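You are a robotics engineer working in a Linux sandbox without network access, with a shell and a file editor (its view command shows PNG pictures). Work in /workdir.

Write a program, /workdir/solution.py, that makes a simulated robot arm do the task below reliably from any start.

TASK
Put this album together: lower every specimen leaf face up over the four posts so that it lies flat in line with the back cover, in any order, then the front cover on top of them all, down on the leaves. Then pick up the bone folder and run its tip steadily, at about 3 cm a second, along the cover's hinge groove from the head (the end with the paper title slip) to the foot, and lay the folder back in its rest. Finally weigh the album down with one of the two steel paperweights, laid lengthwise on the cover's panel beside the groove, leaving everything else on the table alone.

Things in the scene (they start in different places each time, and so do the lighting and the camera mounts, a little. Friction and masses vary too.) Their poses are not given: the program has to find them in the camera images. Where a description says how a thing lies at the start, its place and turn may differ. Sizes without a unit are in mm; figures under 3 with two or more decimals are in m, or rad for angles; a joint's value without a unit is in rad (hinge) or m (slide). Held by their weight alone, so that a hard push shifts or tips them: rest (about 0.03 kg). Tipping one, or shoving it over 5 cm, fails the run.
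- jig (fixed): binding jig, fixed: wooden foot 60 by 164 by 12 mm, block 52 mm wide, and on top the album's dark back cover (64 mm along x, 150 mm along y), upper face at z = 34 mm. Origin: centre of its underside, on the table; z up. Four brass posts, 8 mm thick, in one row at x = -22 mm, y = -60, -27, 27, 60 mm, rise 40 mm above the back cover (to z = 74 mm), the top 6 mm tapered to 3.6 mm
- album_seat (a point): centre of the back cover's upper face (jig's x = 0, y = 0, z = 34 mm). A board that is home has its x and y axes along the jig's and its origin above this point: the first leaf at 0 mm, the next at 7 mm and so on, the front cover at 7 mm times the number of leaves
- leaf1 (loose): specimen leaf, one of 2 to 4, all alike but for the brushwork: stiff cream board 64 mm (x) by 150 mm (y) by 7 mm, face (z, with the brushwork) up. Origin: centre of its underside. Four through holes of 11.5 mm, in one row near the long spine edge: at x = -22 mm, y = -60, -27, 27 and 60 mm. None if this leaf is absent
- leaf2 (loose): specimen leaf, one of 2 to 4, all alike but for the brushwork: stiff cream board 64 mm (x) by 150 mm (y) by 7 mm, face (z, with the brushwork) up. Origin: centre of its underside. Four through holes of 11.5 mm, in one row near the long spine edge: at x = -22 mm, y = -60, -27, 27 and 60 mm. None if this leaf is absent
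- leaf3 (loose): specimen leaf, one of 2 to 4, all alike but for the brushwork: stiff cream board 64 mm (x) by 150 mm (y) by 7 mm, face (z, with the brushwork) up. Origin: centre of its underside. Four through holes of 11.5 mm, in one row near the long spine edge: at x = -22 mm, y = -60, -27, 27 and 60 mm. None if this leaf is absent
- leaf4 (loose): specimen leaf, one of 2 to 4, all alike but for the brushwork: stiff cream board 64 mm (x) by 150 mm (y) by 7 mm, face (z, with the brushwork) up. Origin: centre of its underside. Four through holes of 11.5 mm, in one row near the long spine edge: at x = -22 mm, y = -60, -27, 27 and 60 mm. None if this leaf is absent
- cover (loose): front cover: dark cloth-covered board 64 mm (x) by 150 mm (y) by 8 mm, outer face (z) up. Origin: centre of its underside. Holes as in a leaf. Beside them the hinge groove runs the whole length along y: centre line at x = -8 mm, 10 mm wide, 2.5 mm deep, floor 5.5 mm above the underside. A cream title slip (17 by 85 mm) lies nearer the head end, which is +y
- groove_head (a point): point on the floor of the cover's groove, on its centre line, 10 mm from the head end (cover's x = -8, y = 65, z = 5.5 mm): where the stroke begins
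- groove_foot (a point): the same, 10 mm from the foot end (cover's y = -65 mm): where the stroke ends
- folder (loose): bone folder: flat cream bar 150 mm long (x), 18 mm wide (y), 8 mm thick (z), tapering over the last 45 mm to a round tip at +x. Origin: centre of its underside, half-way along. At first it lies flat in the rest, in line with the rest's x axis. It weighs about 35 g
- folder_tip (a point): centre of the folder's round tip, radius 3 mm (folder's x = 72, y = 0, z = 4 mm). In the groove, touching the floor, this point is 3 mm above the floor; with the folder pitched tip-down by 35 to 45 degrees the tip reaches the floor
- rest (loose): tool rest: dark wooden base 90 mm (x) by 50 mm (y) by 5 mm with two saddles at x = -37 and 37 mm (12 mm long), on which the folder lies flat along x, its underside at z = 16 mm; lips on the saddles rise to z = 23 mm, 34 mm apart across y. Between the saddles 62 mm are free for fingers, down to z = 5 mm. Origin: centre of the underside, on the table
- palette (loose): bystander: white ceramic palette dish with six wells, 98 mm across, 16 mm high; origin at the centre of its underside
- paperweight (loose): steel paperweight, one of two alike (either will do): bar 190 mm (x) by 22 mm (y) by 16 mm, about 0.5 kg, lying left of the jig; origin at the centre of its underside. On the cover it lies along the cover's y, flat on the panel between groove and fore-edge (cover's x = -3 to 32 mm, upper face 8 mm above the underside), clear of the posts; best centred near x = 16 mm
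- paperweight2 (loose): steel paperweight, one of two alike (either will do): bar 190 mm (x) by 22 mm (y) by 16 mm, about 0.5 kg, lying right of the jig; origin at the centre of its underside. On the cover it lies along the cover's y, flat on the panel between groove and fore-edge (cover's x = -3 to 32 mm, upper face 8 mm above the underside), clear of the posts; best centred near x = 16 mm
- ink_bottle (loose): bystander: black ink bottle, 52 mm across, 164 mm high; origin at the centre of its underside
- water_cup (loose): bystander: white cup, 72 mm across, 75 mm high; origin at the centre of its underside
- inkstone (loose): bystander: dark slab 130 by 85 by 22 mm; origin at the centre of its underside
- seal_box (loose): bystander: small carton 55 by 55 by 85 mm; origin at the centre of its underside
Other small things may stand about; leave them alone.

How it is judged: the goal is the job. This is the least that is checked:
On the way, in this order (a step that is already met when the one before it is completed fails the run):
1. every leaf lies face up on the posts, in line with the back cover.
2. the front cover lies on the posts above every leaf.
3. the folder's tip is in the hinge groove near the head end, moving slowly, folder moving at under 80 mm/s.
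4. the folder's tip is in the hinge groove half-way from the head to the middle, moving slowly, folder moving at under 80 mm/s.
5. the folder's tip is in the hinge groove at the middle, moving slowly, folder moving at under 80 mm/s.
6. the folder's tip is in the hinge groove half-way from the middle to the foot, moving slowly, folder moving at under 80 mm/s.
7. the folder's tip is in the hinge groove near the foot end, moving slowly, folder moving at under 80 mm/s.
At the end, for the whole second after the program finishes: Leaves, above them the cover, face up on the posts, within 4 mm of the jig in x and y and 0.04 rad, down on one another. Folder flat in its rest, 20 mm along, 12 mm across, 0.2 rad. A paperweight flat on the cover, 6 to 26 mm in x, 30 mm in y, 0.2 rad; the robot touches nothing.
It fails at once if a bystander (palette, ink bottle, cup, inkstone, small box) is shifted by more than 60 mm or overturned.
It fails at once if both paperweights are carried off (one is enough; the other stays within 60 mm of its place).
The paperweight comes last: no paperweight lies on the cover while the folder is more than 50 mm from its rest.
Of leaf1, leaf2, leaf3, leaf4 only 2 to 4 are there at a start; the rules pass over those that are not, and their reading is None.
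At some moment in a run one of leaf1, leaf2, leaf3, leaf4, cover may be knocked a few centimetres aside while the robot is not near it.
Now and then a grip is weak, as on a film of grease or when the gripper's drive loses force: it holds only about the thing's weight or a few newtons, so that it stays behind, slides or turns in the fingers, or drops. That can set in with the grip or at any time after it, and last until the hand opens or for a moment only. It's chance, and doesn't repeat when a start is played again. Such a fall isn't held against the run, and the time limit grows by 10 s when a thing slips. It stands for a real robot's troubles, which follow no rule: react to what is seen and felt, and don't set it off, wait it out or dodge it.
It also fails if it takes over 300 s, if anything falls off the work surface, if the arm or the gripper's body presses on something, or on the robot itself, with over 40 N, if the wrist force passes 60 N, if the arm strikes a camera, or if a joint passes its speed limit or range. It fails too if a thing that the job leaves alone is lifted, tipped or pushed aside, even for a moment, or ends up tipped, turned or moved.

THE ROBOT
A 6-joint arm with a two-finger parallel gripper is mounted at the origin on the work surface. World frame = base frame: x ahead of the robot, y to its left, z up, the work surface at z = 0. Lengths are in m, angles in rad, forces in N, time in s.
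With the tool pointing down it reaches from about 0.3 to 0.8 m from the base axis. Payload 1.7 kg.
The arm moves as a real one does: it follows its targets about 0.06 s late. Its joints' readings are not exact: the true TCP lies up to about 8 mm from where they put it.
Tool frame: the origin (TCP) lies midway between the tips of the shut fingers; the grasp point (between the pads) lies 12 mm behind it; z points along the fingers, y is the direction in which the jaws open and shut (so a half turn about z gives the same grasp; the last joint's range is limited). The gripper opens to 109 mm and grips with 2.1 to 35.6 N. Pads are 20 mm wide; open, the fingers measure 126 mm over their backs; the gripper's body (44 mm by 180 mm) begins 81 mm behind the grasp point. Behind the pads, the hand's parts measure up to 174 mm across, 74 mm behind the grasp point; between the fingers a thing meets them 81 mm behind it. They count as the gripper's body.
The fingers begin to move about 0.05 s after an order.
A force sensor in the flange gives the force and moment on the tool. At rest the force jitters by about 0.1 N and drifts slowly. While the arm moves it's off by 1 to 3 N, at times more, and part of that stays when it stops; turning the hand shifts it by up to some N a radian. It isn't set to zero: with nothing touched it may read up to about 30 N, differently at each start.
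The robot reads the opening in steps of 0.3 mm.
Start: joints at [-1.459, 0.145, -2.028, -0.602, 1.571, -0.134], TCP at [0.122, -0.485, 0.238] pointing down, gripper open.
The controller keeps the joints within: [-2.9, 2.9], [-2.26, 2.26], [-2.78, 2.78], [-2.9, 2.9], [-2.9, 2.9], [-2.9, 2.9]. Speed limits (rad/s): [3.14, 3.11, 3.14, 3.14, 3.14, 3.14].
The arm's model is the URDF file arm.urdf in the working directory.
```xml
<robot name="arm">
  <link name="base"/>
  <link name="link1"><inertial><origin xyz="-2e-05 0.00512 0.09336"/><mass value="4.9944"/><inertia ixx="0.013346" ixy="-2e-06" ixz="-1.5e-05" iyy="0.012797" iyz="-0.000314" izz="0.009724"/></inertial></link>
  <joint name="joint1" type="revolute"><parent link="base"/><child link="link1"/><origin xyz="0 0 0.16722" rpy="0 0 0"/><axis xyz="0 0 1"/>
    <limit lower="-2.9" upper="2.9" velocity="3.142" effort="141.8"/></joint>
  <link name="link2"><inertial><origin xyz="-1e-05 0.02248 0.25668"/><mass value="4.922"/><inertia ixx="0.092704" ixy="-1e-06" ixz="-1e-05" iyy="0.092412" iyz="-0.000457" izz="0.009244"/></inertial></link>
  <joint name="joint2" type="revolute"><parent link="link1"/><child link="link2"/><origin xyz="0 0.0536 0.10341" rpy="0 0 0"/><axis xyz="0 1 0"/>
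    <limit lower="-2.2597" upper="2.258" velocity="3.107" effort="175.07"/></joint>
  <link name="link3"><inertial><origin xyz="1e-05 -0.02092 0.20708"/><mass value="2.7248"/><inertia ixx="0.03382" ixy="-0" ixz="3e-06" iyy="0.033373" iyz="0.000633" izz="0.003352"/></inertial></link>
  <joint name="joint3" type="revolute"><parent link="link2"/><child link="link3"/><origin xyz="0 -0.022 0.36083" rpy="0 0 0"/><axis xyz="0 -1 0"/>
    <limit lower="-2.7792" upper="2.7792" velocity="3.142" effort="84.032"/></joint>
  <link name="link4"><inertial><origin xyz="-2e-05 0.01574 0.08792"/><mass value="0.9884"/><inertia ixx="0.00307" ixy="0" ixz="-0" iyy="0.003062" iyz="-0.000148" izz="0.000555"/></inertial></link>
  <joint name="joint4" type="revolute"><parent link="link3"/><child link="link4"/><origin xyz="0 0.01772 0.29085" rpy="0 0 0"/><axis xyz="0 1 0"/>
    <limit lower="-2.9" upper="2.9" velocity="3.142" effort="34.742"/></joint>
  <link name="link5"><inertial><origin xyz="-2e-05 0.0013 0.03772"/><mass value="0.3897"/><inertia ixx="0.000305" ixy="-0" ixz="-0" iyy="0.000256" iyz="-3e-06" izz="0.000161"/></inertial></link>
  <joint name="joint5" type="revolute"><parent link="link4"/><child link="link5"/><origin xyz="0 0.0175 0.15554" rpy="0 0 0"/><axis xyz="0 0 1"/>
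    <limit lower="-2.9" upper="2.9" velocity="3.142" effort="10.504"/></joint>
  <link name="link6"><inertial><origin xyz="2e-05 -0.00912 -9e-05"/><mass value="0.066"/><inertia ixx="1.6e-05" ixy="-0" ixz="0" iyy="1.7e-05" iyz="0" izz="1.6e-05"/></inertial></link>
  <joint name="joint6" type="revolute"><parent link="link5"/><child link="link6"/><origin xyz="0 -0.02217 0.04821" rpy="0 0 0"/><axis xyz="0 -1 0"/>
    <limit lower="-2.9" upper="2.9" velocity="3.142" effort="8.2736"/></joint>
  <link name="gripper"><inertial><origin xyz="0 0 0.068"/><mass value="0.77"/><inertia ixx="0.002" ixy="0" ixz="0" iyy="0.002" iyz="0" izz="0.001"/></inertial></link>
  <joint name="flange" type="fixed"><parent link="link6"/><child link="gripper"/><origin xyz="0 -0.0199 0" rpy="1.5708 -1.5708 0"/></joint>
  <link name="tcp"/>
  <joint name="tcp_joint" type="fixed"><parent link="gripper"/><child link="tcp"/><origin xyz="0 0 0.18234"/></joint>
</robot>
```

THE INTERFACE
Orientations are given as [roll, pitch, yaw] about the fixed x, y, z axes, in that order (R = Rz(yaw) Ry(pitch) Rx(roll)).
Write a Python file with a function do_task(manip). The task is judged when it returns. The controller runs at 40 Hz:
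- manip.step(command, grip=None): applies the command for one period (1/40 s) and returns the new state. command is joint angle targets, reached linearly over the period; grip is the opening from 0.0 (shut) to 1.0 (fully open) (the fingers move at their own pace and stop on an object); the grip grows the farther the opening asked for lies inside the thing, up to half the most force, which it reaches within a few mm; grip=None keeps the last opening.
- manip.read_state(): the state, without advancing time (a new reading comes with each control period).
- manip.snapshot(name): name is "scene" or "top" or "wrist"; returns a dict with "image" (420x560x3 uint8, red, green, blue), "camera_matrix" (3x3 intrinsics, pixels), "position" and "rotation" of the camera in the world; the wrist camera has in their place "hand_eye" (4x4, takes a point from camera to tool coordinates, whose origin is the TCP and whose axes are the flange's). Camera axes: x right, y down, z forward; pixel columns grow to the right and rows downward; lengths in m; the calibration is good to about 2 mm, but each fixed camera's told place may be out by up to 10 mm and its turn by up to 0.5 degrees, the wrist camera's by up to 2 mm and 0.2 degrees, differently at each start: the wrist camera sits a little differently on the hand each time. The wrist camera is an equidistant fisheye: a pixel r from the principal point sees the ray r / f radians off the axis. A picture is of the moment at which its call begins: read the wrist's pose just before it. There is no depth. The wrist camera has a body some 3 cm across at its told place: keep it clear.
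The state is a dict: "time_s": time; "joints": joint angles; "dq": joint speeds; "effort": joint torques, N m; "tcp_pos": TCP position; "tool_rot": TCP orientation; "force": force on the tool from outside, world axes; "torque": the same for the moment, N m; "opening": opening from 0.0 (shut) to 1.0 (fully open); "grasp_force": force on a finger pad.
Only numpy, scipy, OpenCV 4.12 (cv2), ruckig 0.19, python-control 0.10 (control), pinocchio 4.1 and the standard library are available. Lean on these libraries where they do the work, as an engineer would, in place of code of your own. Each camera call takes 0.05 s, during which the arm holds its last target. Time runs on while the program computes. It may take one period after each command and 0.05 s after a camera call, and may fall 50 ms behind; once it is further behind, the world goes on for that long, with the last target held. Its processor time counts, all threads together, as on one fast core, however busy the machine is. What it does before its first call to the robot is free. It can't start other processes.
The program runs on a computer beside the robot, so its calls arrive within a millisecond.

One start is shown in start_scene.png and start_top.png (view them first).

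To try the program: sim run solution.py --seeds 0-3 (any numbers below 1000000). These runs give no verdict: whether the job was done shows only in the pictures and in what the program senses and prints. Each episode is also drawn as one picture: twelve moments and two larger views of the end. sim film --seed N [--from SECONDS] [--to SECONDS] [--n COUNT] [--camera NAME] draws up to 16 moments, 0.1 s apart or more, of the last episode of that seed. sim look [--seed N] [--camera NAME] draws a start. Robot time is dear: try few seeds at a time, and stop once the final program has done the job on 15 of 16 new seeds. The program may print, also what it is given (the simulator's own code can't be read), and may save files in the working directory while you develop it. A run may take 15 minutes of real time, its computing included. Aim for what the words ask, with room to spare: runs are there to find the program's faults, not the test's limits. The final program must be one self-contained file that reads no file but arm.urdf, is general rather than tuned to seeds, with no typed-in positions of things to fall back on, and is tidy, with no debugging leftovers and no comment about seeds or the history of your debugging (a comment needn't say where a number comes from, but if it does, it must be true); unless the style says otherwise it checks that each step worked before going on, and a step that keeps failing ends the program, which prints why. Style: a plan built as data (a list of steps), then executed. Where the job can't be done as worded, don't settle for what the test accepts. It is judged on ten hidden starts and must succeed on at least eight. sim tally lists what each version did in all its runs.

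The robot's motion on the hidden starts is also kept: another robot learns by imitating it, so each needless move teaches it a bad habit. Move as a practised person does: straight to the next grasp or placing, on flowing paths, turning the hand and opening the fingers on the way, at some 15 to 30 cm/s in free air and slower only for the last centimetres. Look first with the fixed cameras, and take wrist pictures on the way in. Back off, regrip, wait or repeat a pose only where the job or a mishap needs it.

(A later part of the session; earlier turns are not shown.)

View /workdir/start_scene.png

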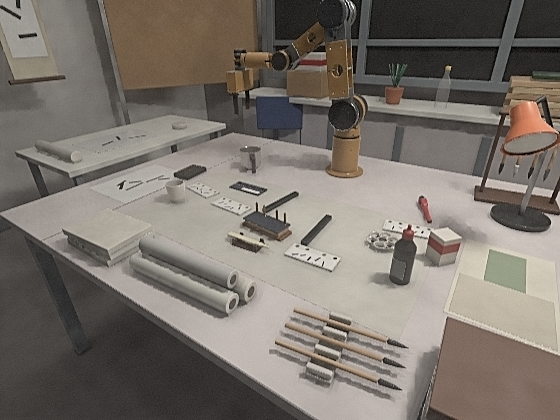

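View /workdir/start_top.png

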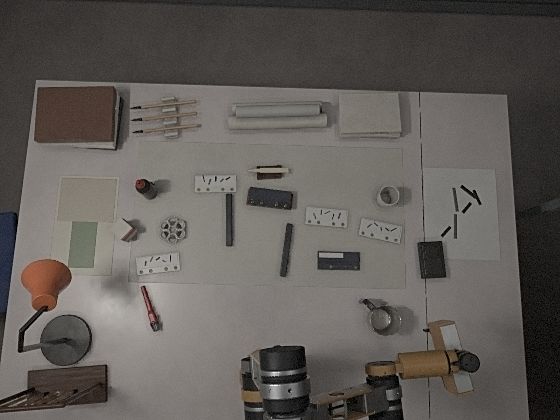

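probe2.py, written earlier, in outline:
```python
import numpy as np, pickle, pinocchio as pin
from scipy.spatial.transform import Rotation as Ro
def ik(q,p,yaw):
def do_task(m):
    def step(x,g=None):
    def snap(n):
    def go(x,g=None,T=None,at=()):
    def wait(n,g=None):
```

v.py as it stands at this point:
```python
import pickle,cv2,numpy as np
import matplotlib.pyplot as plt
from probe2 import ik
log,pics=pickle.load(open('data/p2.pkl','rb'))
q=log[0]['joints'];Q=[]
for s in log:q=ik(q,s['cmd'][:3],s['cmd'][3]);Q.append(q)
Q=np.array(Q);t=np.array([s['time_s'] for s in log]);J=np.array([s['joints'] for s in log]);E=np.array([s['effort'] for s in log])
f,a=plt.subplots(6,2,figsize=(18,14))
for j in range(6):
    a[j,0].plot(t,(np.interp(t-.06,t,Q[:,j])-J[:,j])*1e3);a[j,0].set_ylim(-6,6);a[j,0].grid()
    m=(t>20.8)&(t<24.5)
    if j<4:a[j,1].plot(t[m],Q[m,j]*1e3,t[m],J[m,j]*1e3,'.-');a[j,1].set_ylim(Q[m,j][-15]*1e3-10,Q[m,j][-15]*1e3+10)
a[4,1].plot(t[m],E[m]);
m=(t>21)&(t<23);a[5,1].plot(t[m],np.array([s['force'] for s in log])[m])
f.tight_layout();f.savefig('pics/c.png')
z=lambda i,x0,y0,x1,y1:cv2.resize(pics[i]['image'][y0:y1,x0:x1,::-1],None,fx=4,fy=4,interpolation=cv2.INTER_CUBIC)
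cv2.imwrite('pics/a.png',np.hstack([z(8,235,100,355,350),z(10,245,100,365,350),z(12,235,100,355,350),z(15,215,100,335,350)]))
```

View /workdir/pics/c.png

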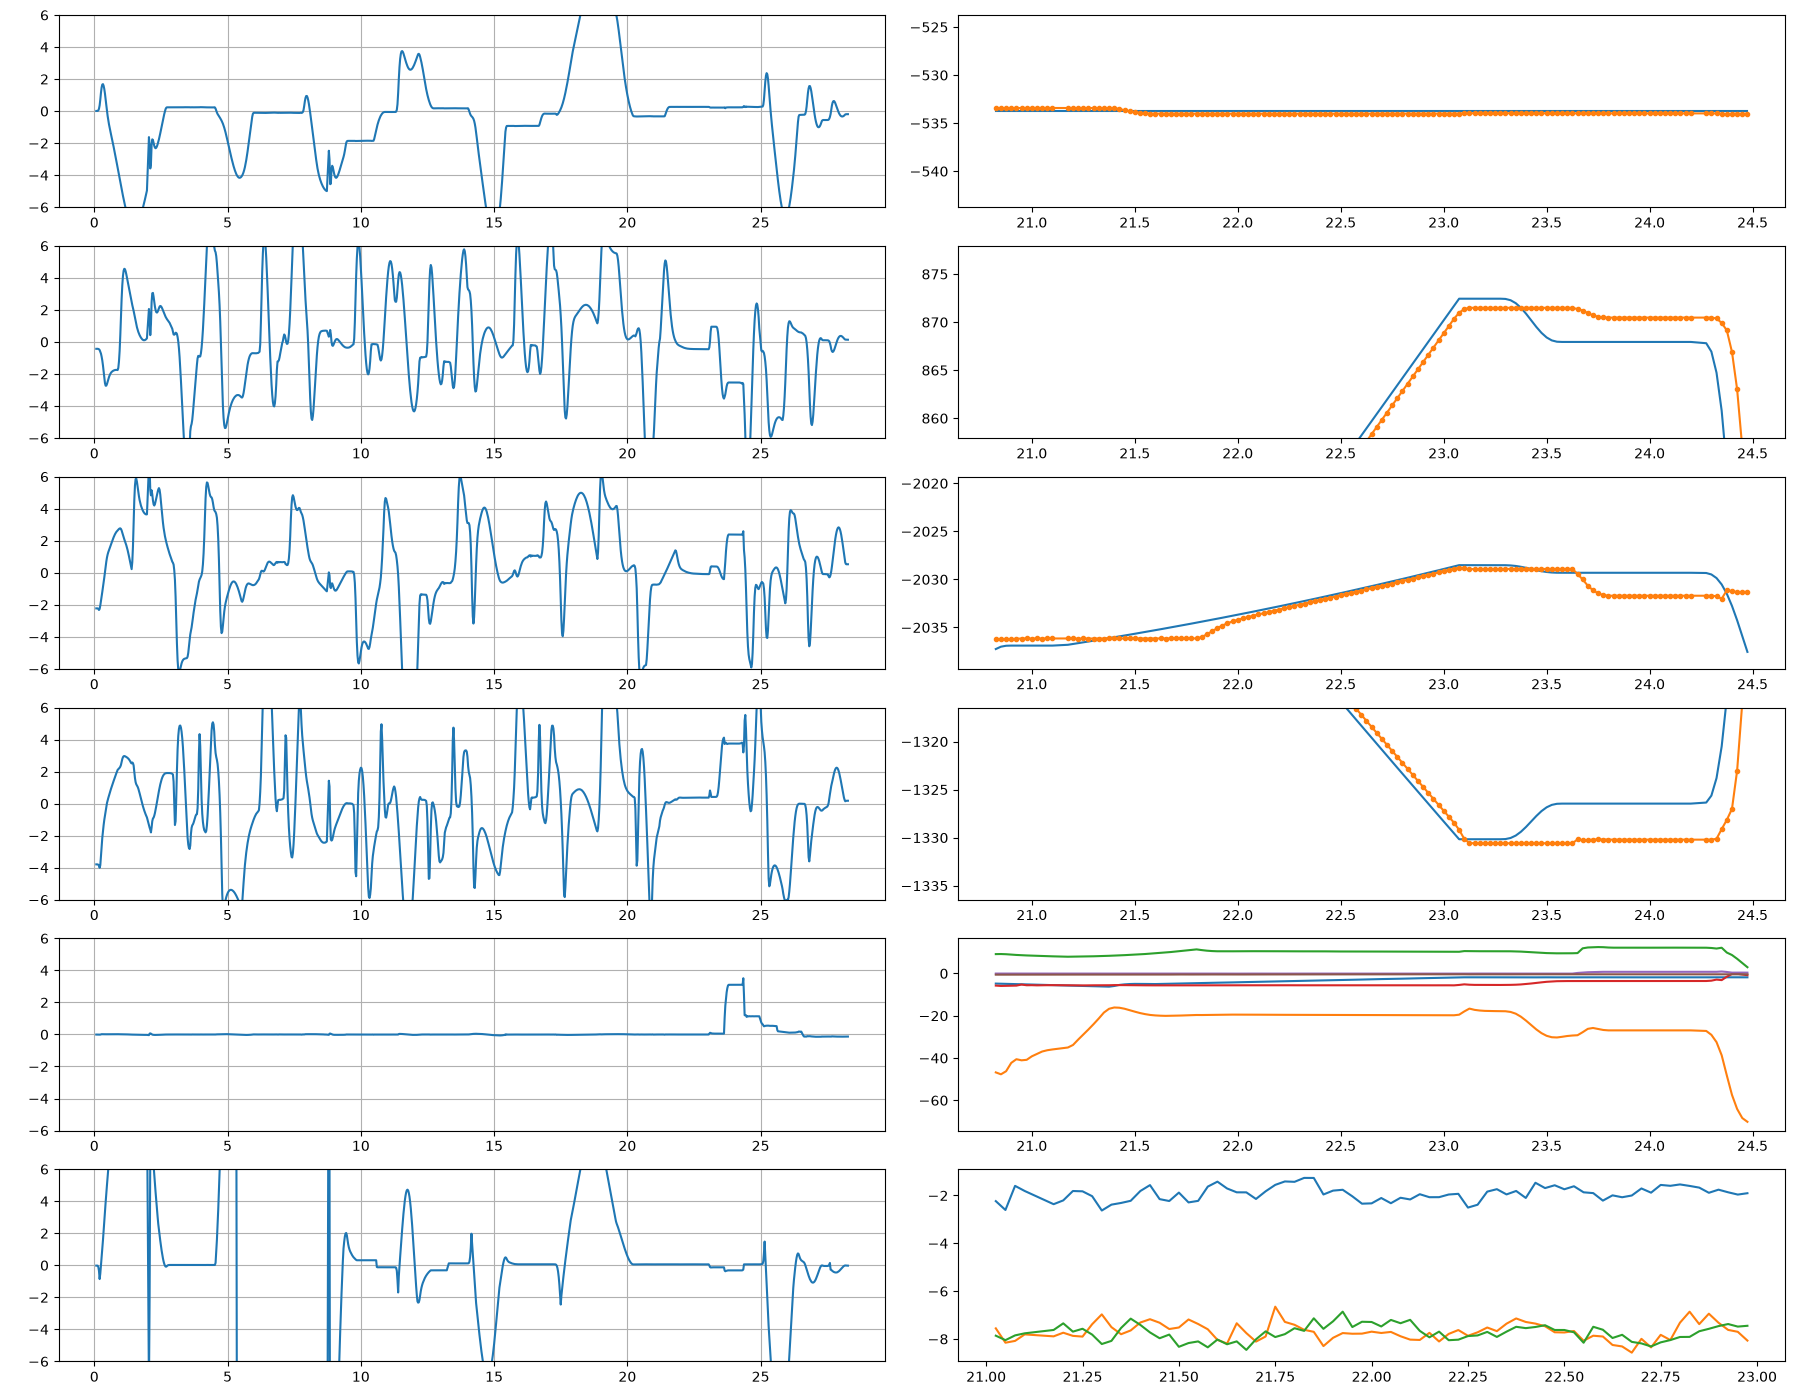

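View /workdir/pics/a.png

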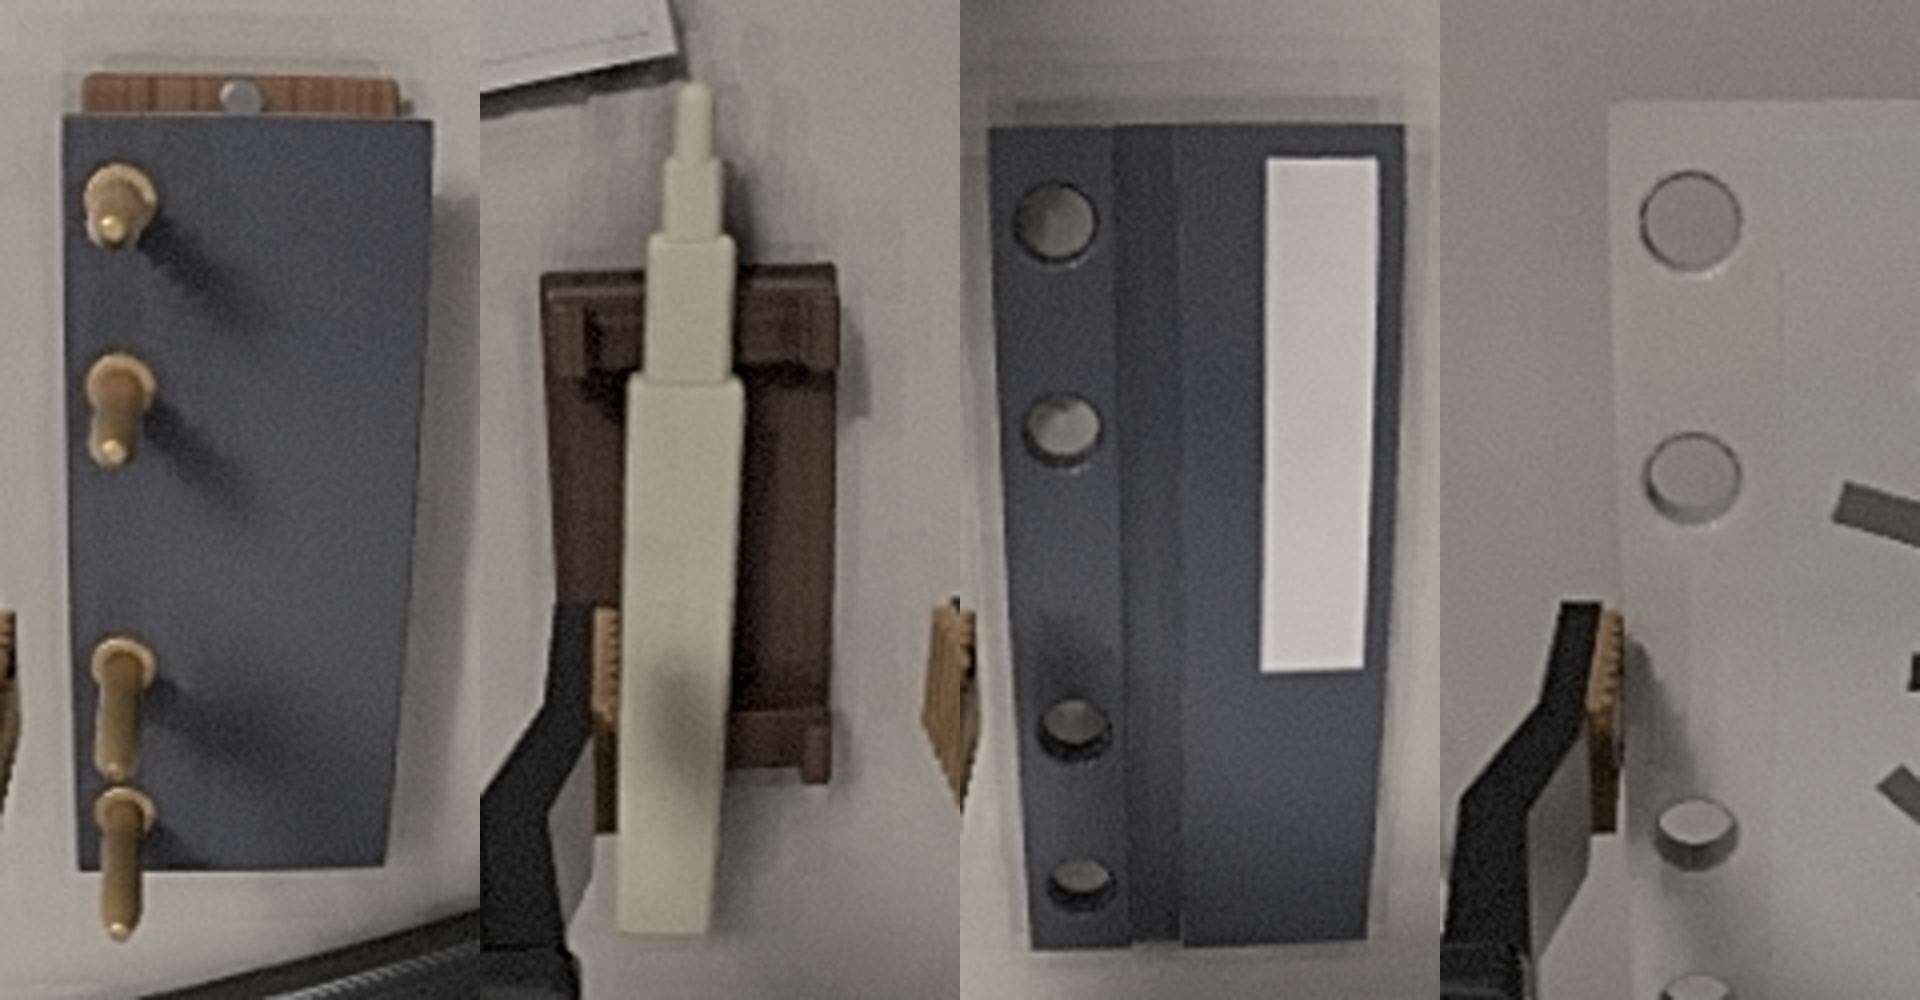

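```bash
cd /workdir; cat > v.py <<'E'
import pickle,cv2,numpy as np,pinocchio as pin
import matplotlib.pyplot as plt
from probe2 import ik,M,D
log,pics=pickle.load(open('data/p2.pkl','rb'))
q=log[0]['joints'];Q=[]
for s in log:q=ik(q,s['cmd'][:3],s['cmd'][3]);Q.append(np.clip(q,-2.9,2.9))
Q=np.array(Q);t=np.array([s['time_s'] for s in log]);J=np.array([s['joints'] for s in log]);E=np.array([s['effort'] for s in log]);V=np.array([s['dq'] for s in log])
A=np.gradient(V,t,axis=0)
G=np.array([pin.rnea(M,D,J[i],V[i],A[i]).copy() for i in range(len(t))]);G0=np.array([pin.computeGeneralizedGravity(M,D,J[i]).copy() for i in range(len(t))])
f,a=plt.subplots(6,2,figsize=(18,14));m=(t<23)&(t>9.5)
for j in range(6):
    a[j,0].plot(V[m,j],(E-G)[m,j],'.')
    best=[]
    for dl in (0,.0125,.025,.0375,.05,.06):
        e=np.interp(t-dl,t,Q[:,j])-J[:,j];I=np.cumsum(e)*.025
        vc=np.interp(t-dl,t,np.gradient(Q[:,j],t))
        X=np.c_[e,V[:,j],vc,I,J[:,j],1+0*e,A[:,j]][m];y=(E-G0)[m,j];c=np.linalg.lstsq(X,y,rcond=None)[0];best.append((np.std(X@c-y),dl,c,X@c))
    b=min(best,key=lambda x:x[0]);print(j,b[:2],b[2].round(1));a[j,1].plot(t[m],y,t[m],b[3])
f.tight_layout();f.savefig('pics/c.png')
E
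python3 v.py
```

View /workdir/pics/c.png

```text
0 (np.float64(2.857291479922935), 0) [1260.4 -158.8  107.5 1379.5  -61.9 -101.3   -2.8]
1 (np.float64(3.575908986659071), 0) [ 1.5961e+03 -1.0840e+02  5.0100e+01  7.3280e+02 -2.9500e+01 -1.0700e+01
 -1.0000e-01]
2 (np.float64(1.9556990137220656), 0.06) [632.9 -38.7  52.4 613.    6.2  10.1   1.5]
3 (np.float64(0.6349334603598109), 0.0375) [ 3.693e+02 -6.300e+00  4.200e+00  5.360e+02 -3.400e+00  2.600e+00
  4.000e-01]
4 (np.float64(0.00864311908528773), 0) [ 1.4346e+03 -5.0000e-01  1.8880e+02  8.5280e+02  1.4370e+03 -2.2572e+03
 -0.0000e+00]
5 (np.float64(0.11967387704350592), 0.06) [ 2.375e+02  5.500e+00 -1.600e+00  3.818e+02  5.400e+00  4.000e-01
  3.000e-01]
```

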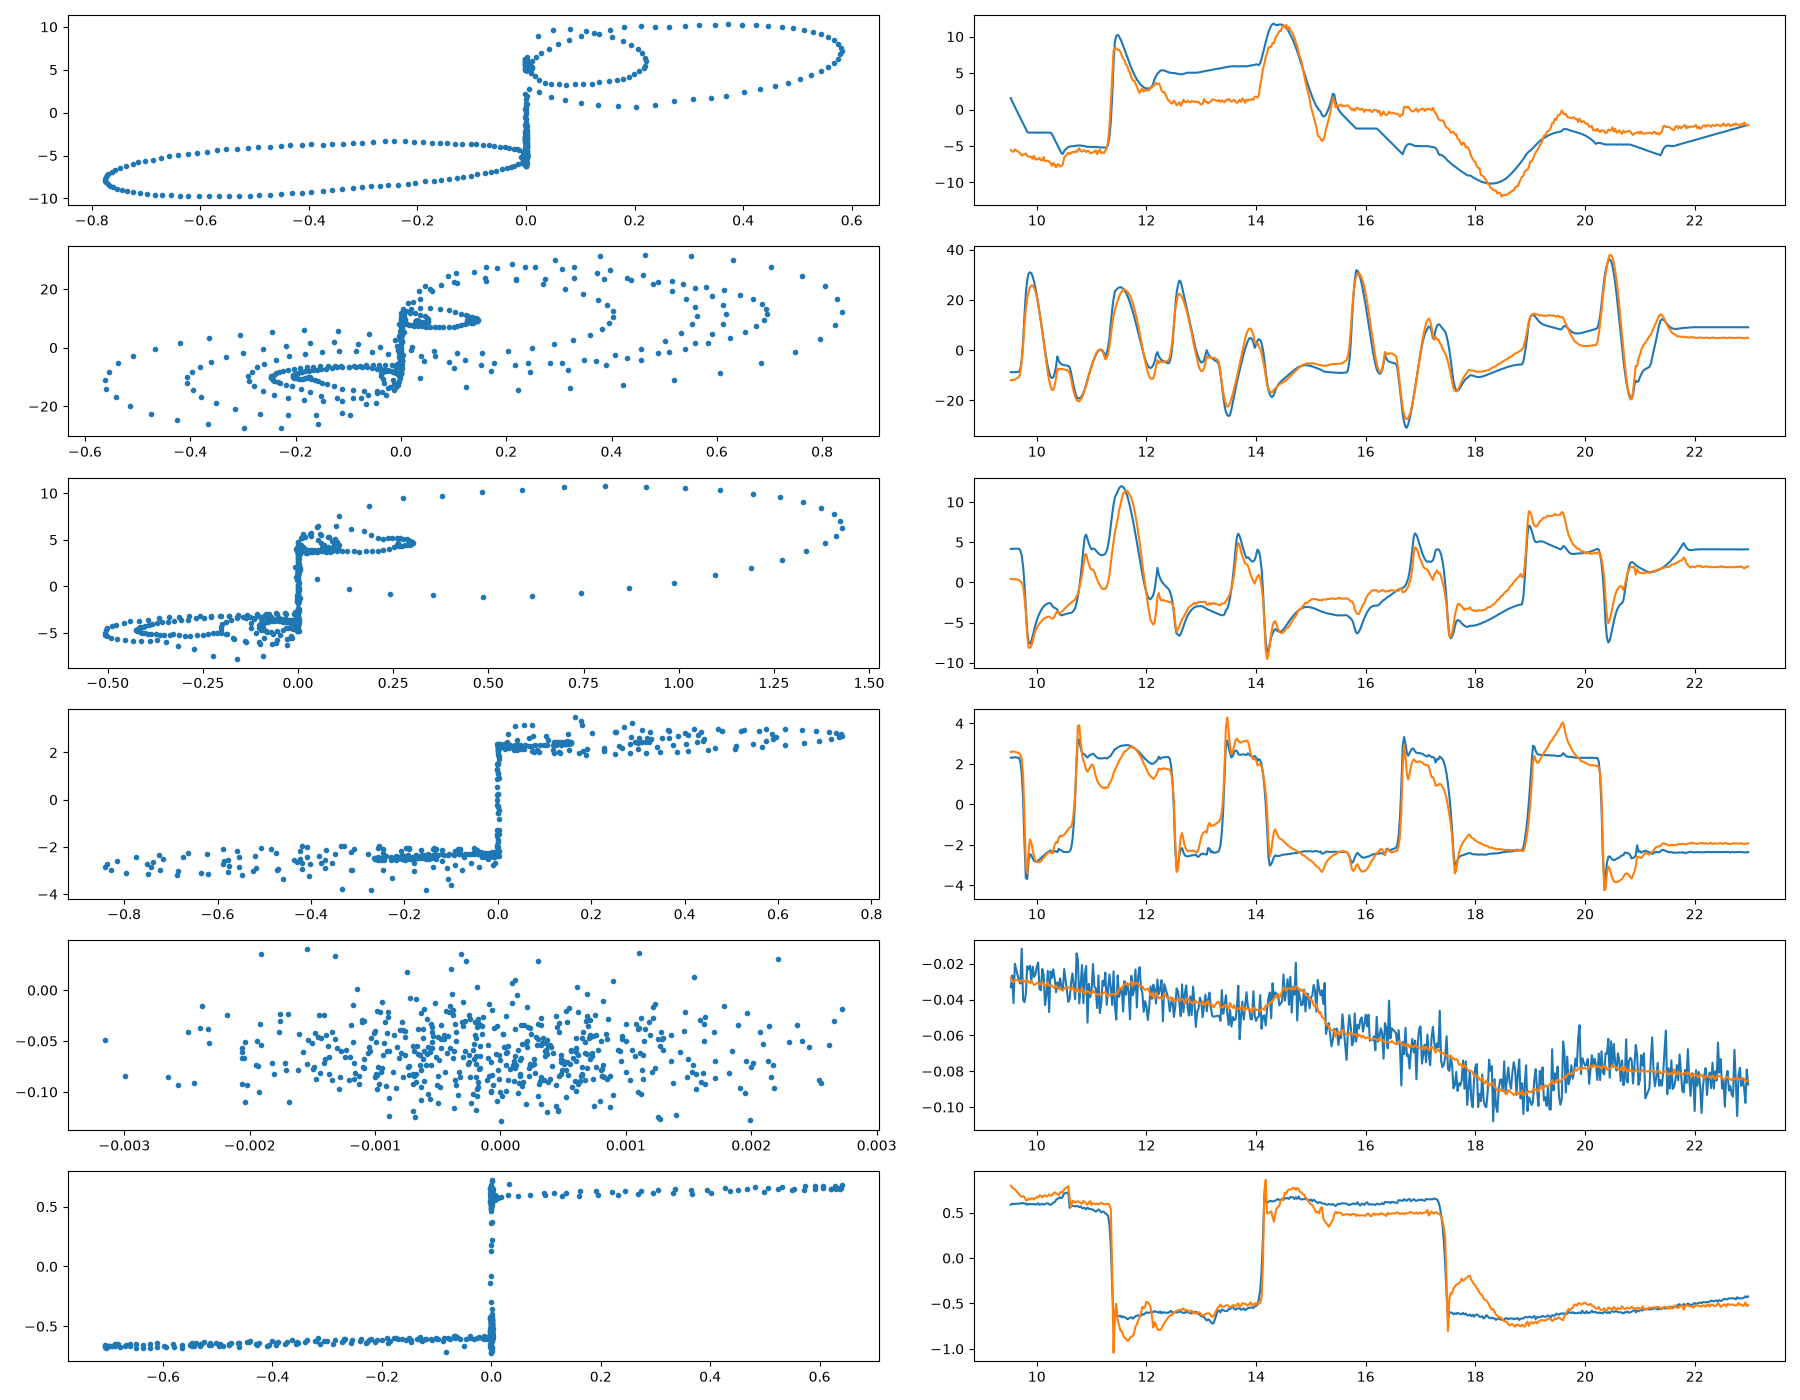

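```bash
cd /workdir; cat > v.py <<'E'
import pickle,glob,cv2,numpy as np
ims=[]
for f in sorted(glob.glob('data/start*')):
    d=pickle.load(open(f,'rb'));im=d['wrist']['image'][...,::-1]
    z=lambda x0:cv2.resize(im[235:325,x0:x0+75],None,fx=6,fy=6,interpolation=cv2.INTER_CUBIC)
    a=np.hstack([z(160),z(400)]);print(d['state']['opening'])
    a=cv2.convertScaleAbs(a,alpha=1.6)
    a[::60,::3]=(0,255,0);a[::3,::60]=(0,255,0)
    ims.append(a)
cv2.imwrite('pics/a.png',np.vstack([np.hstack(ims[2*i:2*i+2]) for i in range(3)]))
E
python3 v.py
```

View /workdir/pics/a.png

```text
1.001093951093951
1.001093951093951
1.001093951093951
1.001093951093951
1.001093951093951
1.001093951093951
1.001093951093951
1.001093951093951
```

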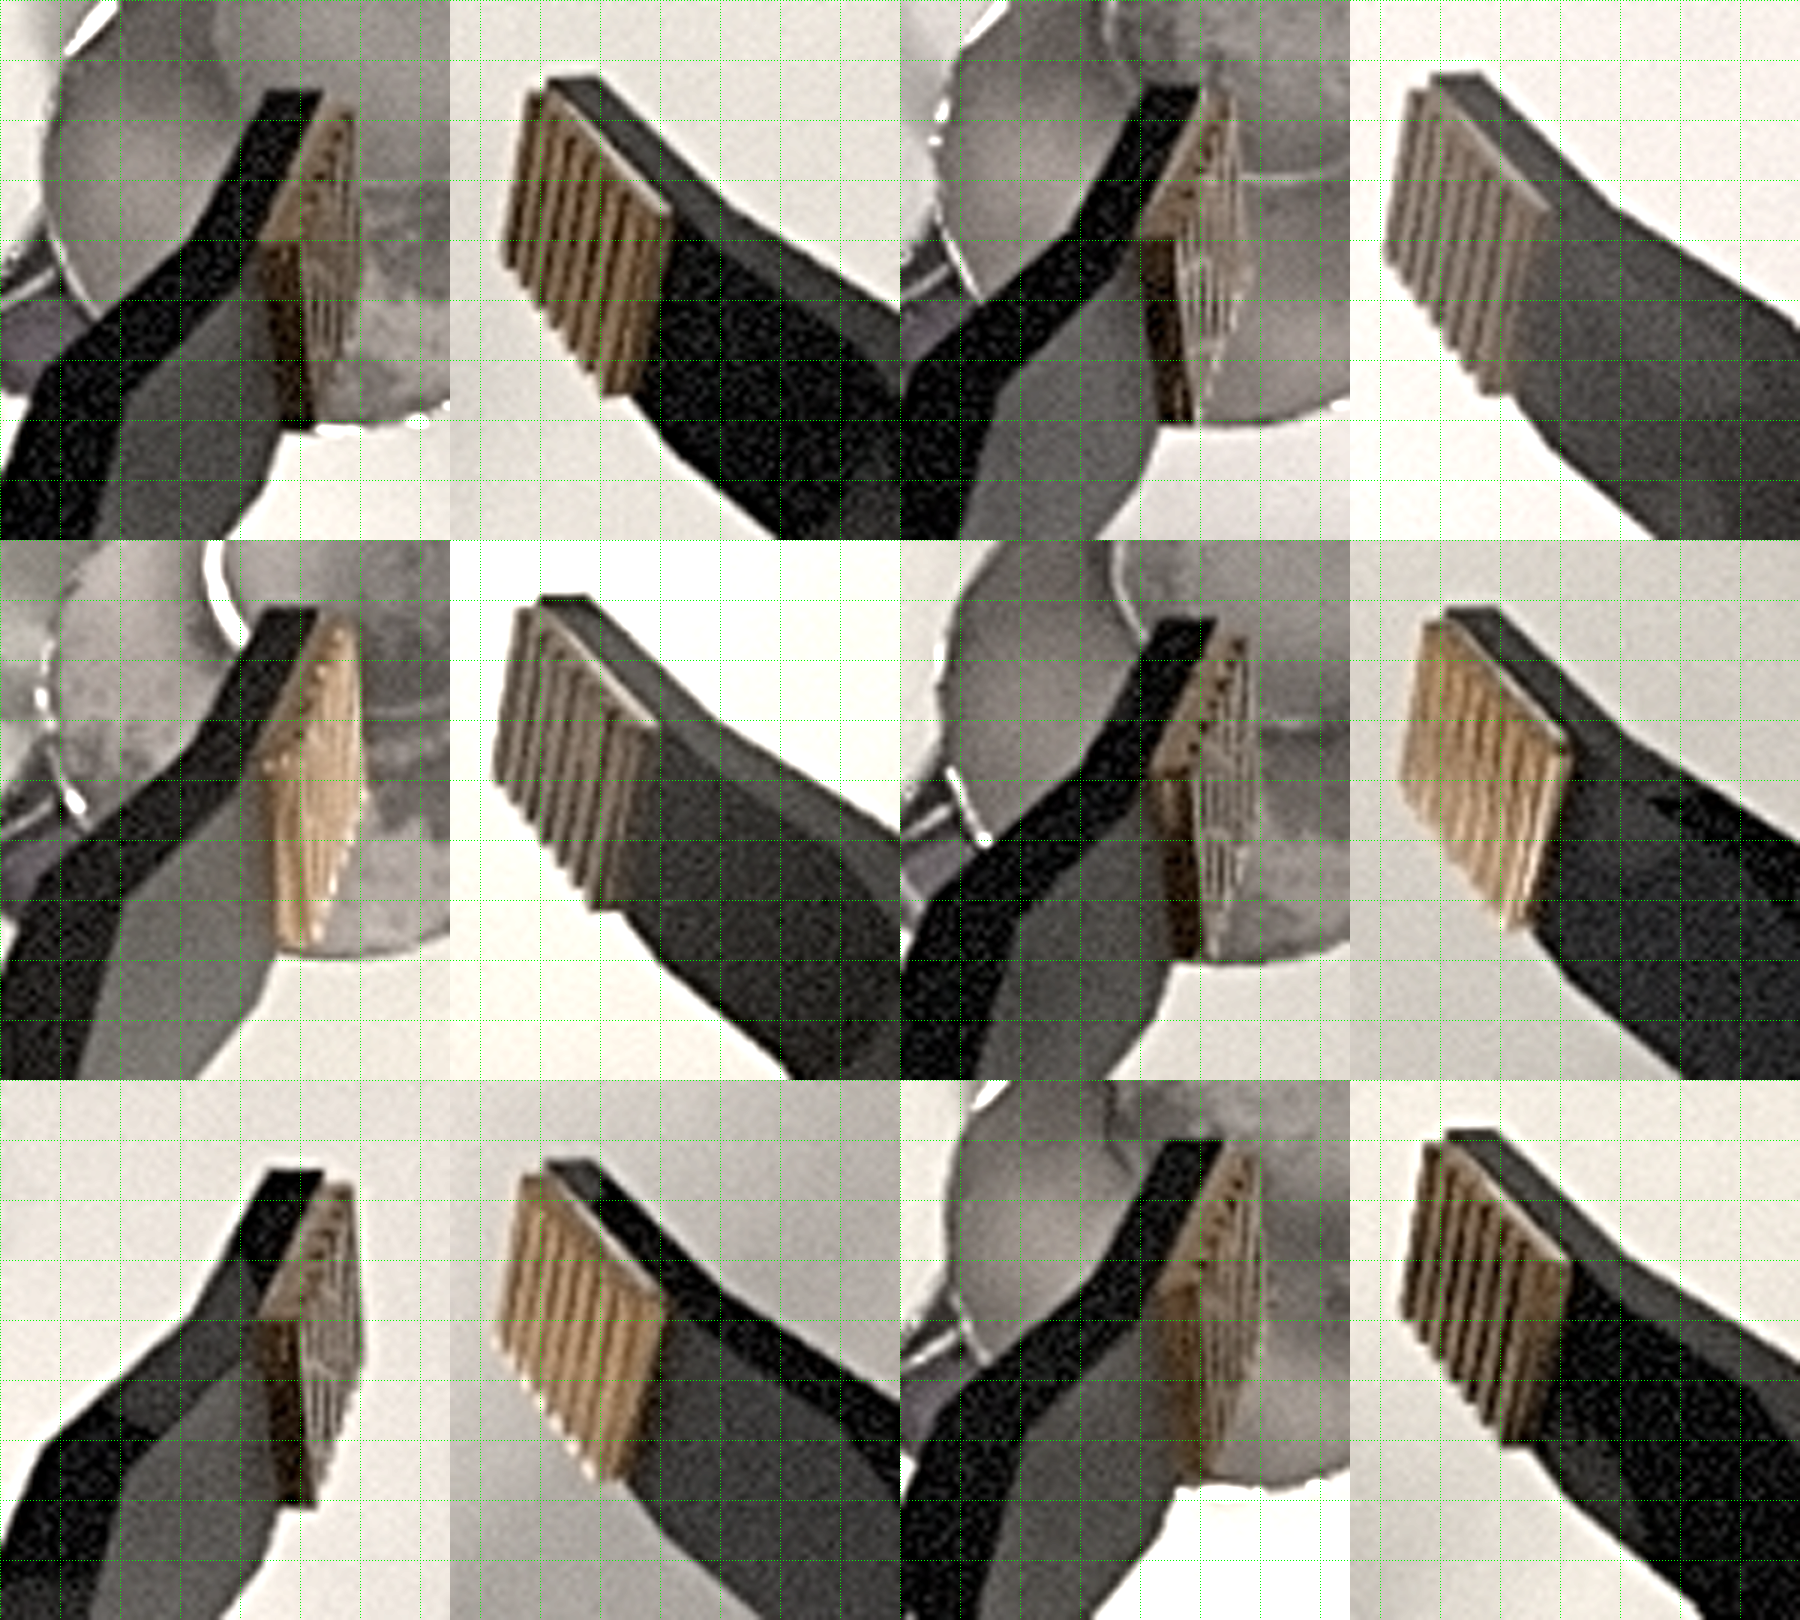

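```bash
cd /workdir; cat > v.py <<'E'
import pickle,glob,cv2,numpy as np
from scipy.spatial.transform import Rotation as Ro
np.set_printoptions(precision=1,suppress=True)
log,pics=pickle.load(open('data/p2.pkl','rb'))
K=pics[0]['camera_matrix'];H=pics[0]['hand_eye']
def ray(u,v):
    d=np.array([u-K[0,2],v-K[1,2]])/K[0,0];r=np.linalg.norm(d);return H[:3,:3]@np.r_[d/r*np.sin(r),np.cos(r)]
L=[(322,92),(267,92),(195,235),(45,370)];R=[(548,77),(597,77),(722,208),(900,312)]
for x0 in (.008,.009,.01,.011):
  print(x0)
  for pts,o in ((L,160),(R,400-75)):
    out=[]
    for u,v in pts:
        r=ray(o+u/6-.42,235+v/6-.42-1.5);out.append((H[:3,3]+r*(x0-H[0,3])/r[0])[1:]*1e3)
    print(np.array(out).ravel())
for u,v in [(279,362),(100,350),(450,350),(70,325),(160,325),(480,320),(550,310)]:
    r=ray(u,v);print(u,v,(H[:3,3]+r*(.022-H[0,3])/r[0])*1e3)
def ortho(i,c,z,yaw):
    p=pics[i];s=p['state'];T=np.eye(4);T[:3,:3]=Ro.from_euler('xyz',s['tool_rot']).as_matrix();T[:3,3]=s['tcp_pos'];T=T@H
    a,b=np.meshgrid(np.arange(-45,45,.2)/1e3,np.arange(90,-90,-.2)/1e3)
    P=np.stack([a,b,0*a],-1)@Ro.from_euler('z',yaw).as_matrix().T+[*c,z];P=(P-T[:3,3])@T[:3,:3]
    r=np.hypot(P[...,0],P[...,1]);k=np.arctan2(r,P[...,2])/r*K[0,0]
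    im=cv2.remap(p['image'][...,::-1],(P[...,0]*k+K[0,2]).astype('f'),(P[...,1]*k+K[1,2]).astype('f'),cv2.INTER_CUBIC)
    im=cv2.convertScaleAbs(im,alpha=1.3);im[::50,::4]=(0,255,0);im[::4,25::50]=(0,255,0);return im
cv2.imwrite('pics/a.png',np.hstack([ortho(8,(.48,.08),.031,-.28),ortho(10,(.637,.156),.021,.1),ortho(10,(.637,.156),.002,.1),ortho(12,(.455,.372),.005,.04)]))
E
python3 v.py
```

View /workdir/pics/a.png

```text
0.008
[-58.3   3.6 -63.5   3.4 -63.2 -26.  -69.  -47.7]
[ 59.1   4.3  64.4   3.9  63.6 -25.9  70.3 -46. ]
0.009
[-57.8   1.3 -62.9   1.  -62.6 -27.9 -68.4 -49.4]
[ 58.    2.   63.2   1.5  62.4 -27.8  69.  -47.6]
0.01
[-57.2  -1.1 -62.3  -1.3 -62.  -29.8 -67.7 -51. ]
[ 56.9  -0.3  62.   -0.8  61.2 -29.7  67.7 -49.2]
0.011
[-56.7  -3.4 -61.8  -3.6 -61.4 -31.7 -67.  -52.6]
[ 55.7  -2.7  60.8  -3.1  60.  -31.6  66.4 -50.9]
279 362 [  22.   -21.8 -101. ]
100 350 [  22.   -70.  -102.2]
450 350 [  22.    24.2 -101.8]
70 325 [ 22.  -85.9 -93.5]
160 325 [ 22.  -56.6 -87.6]
480 320 [ 22.   41.2 -90.5]
550 310 [ 22.   73.1 -92.8]
```

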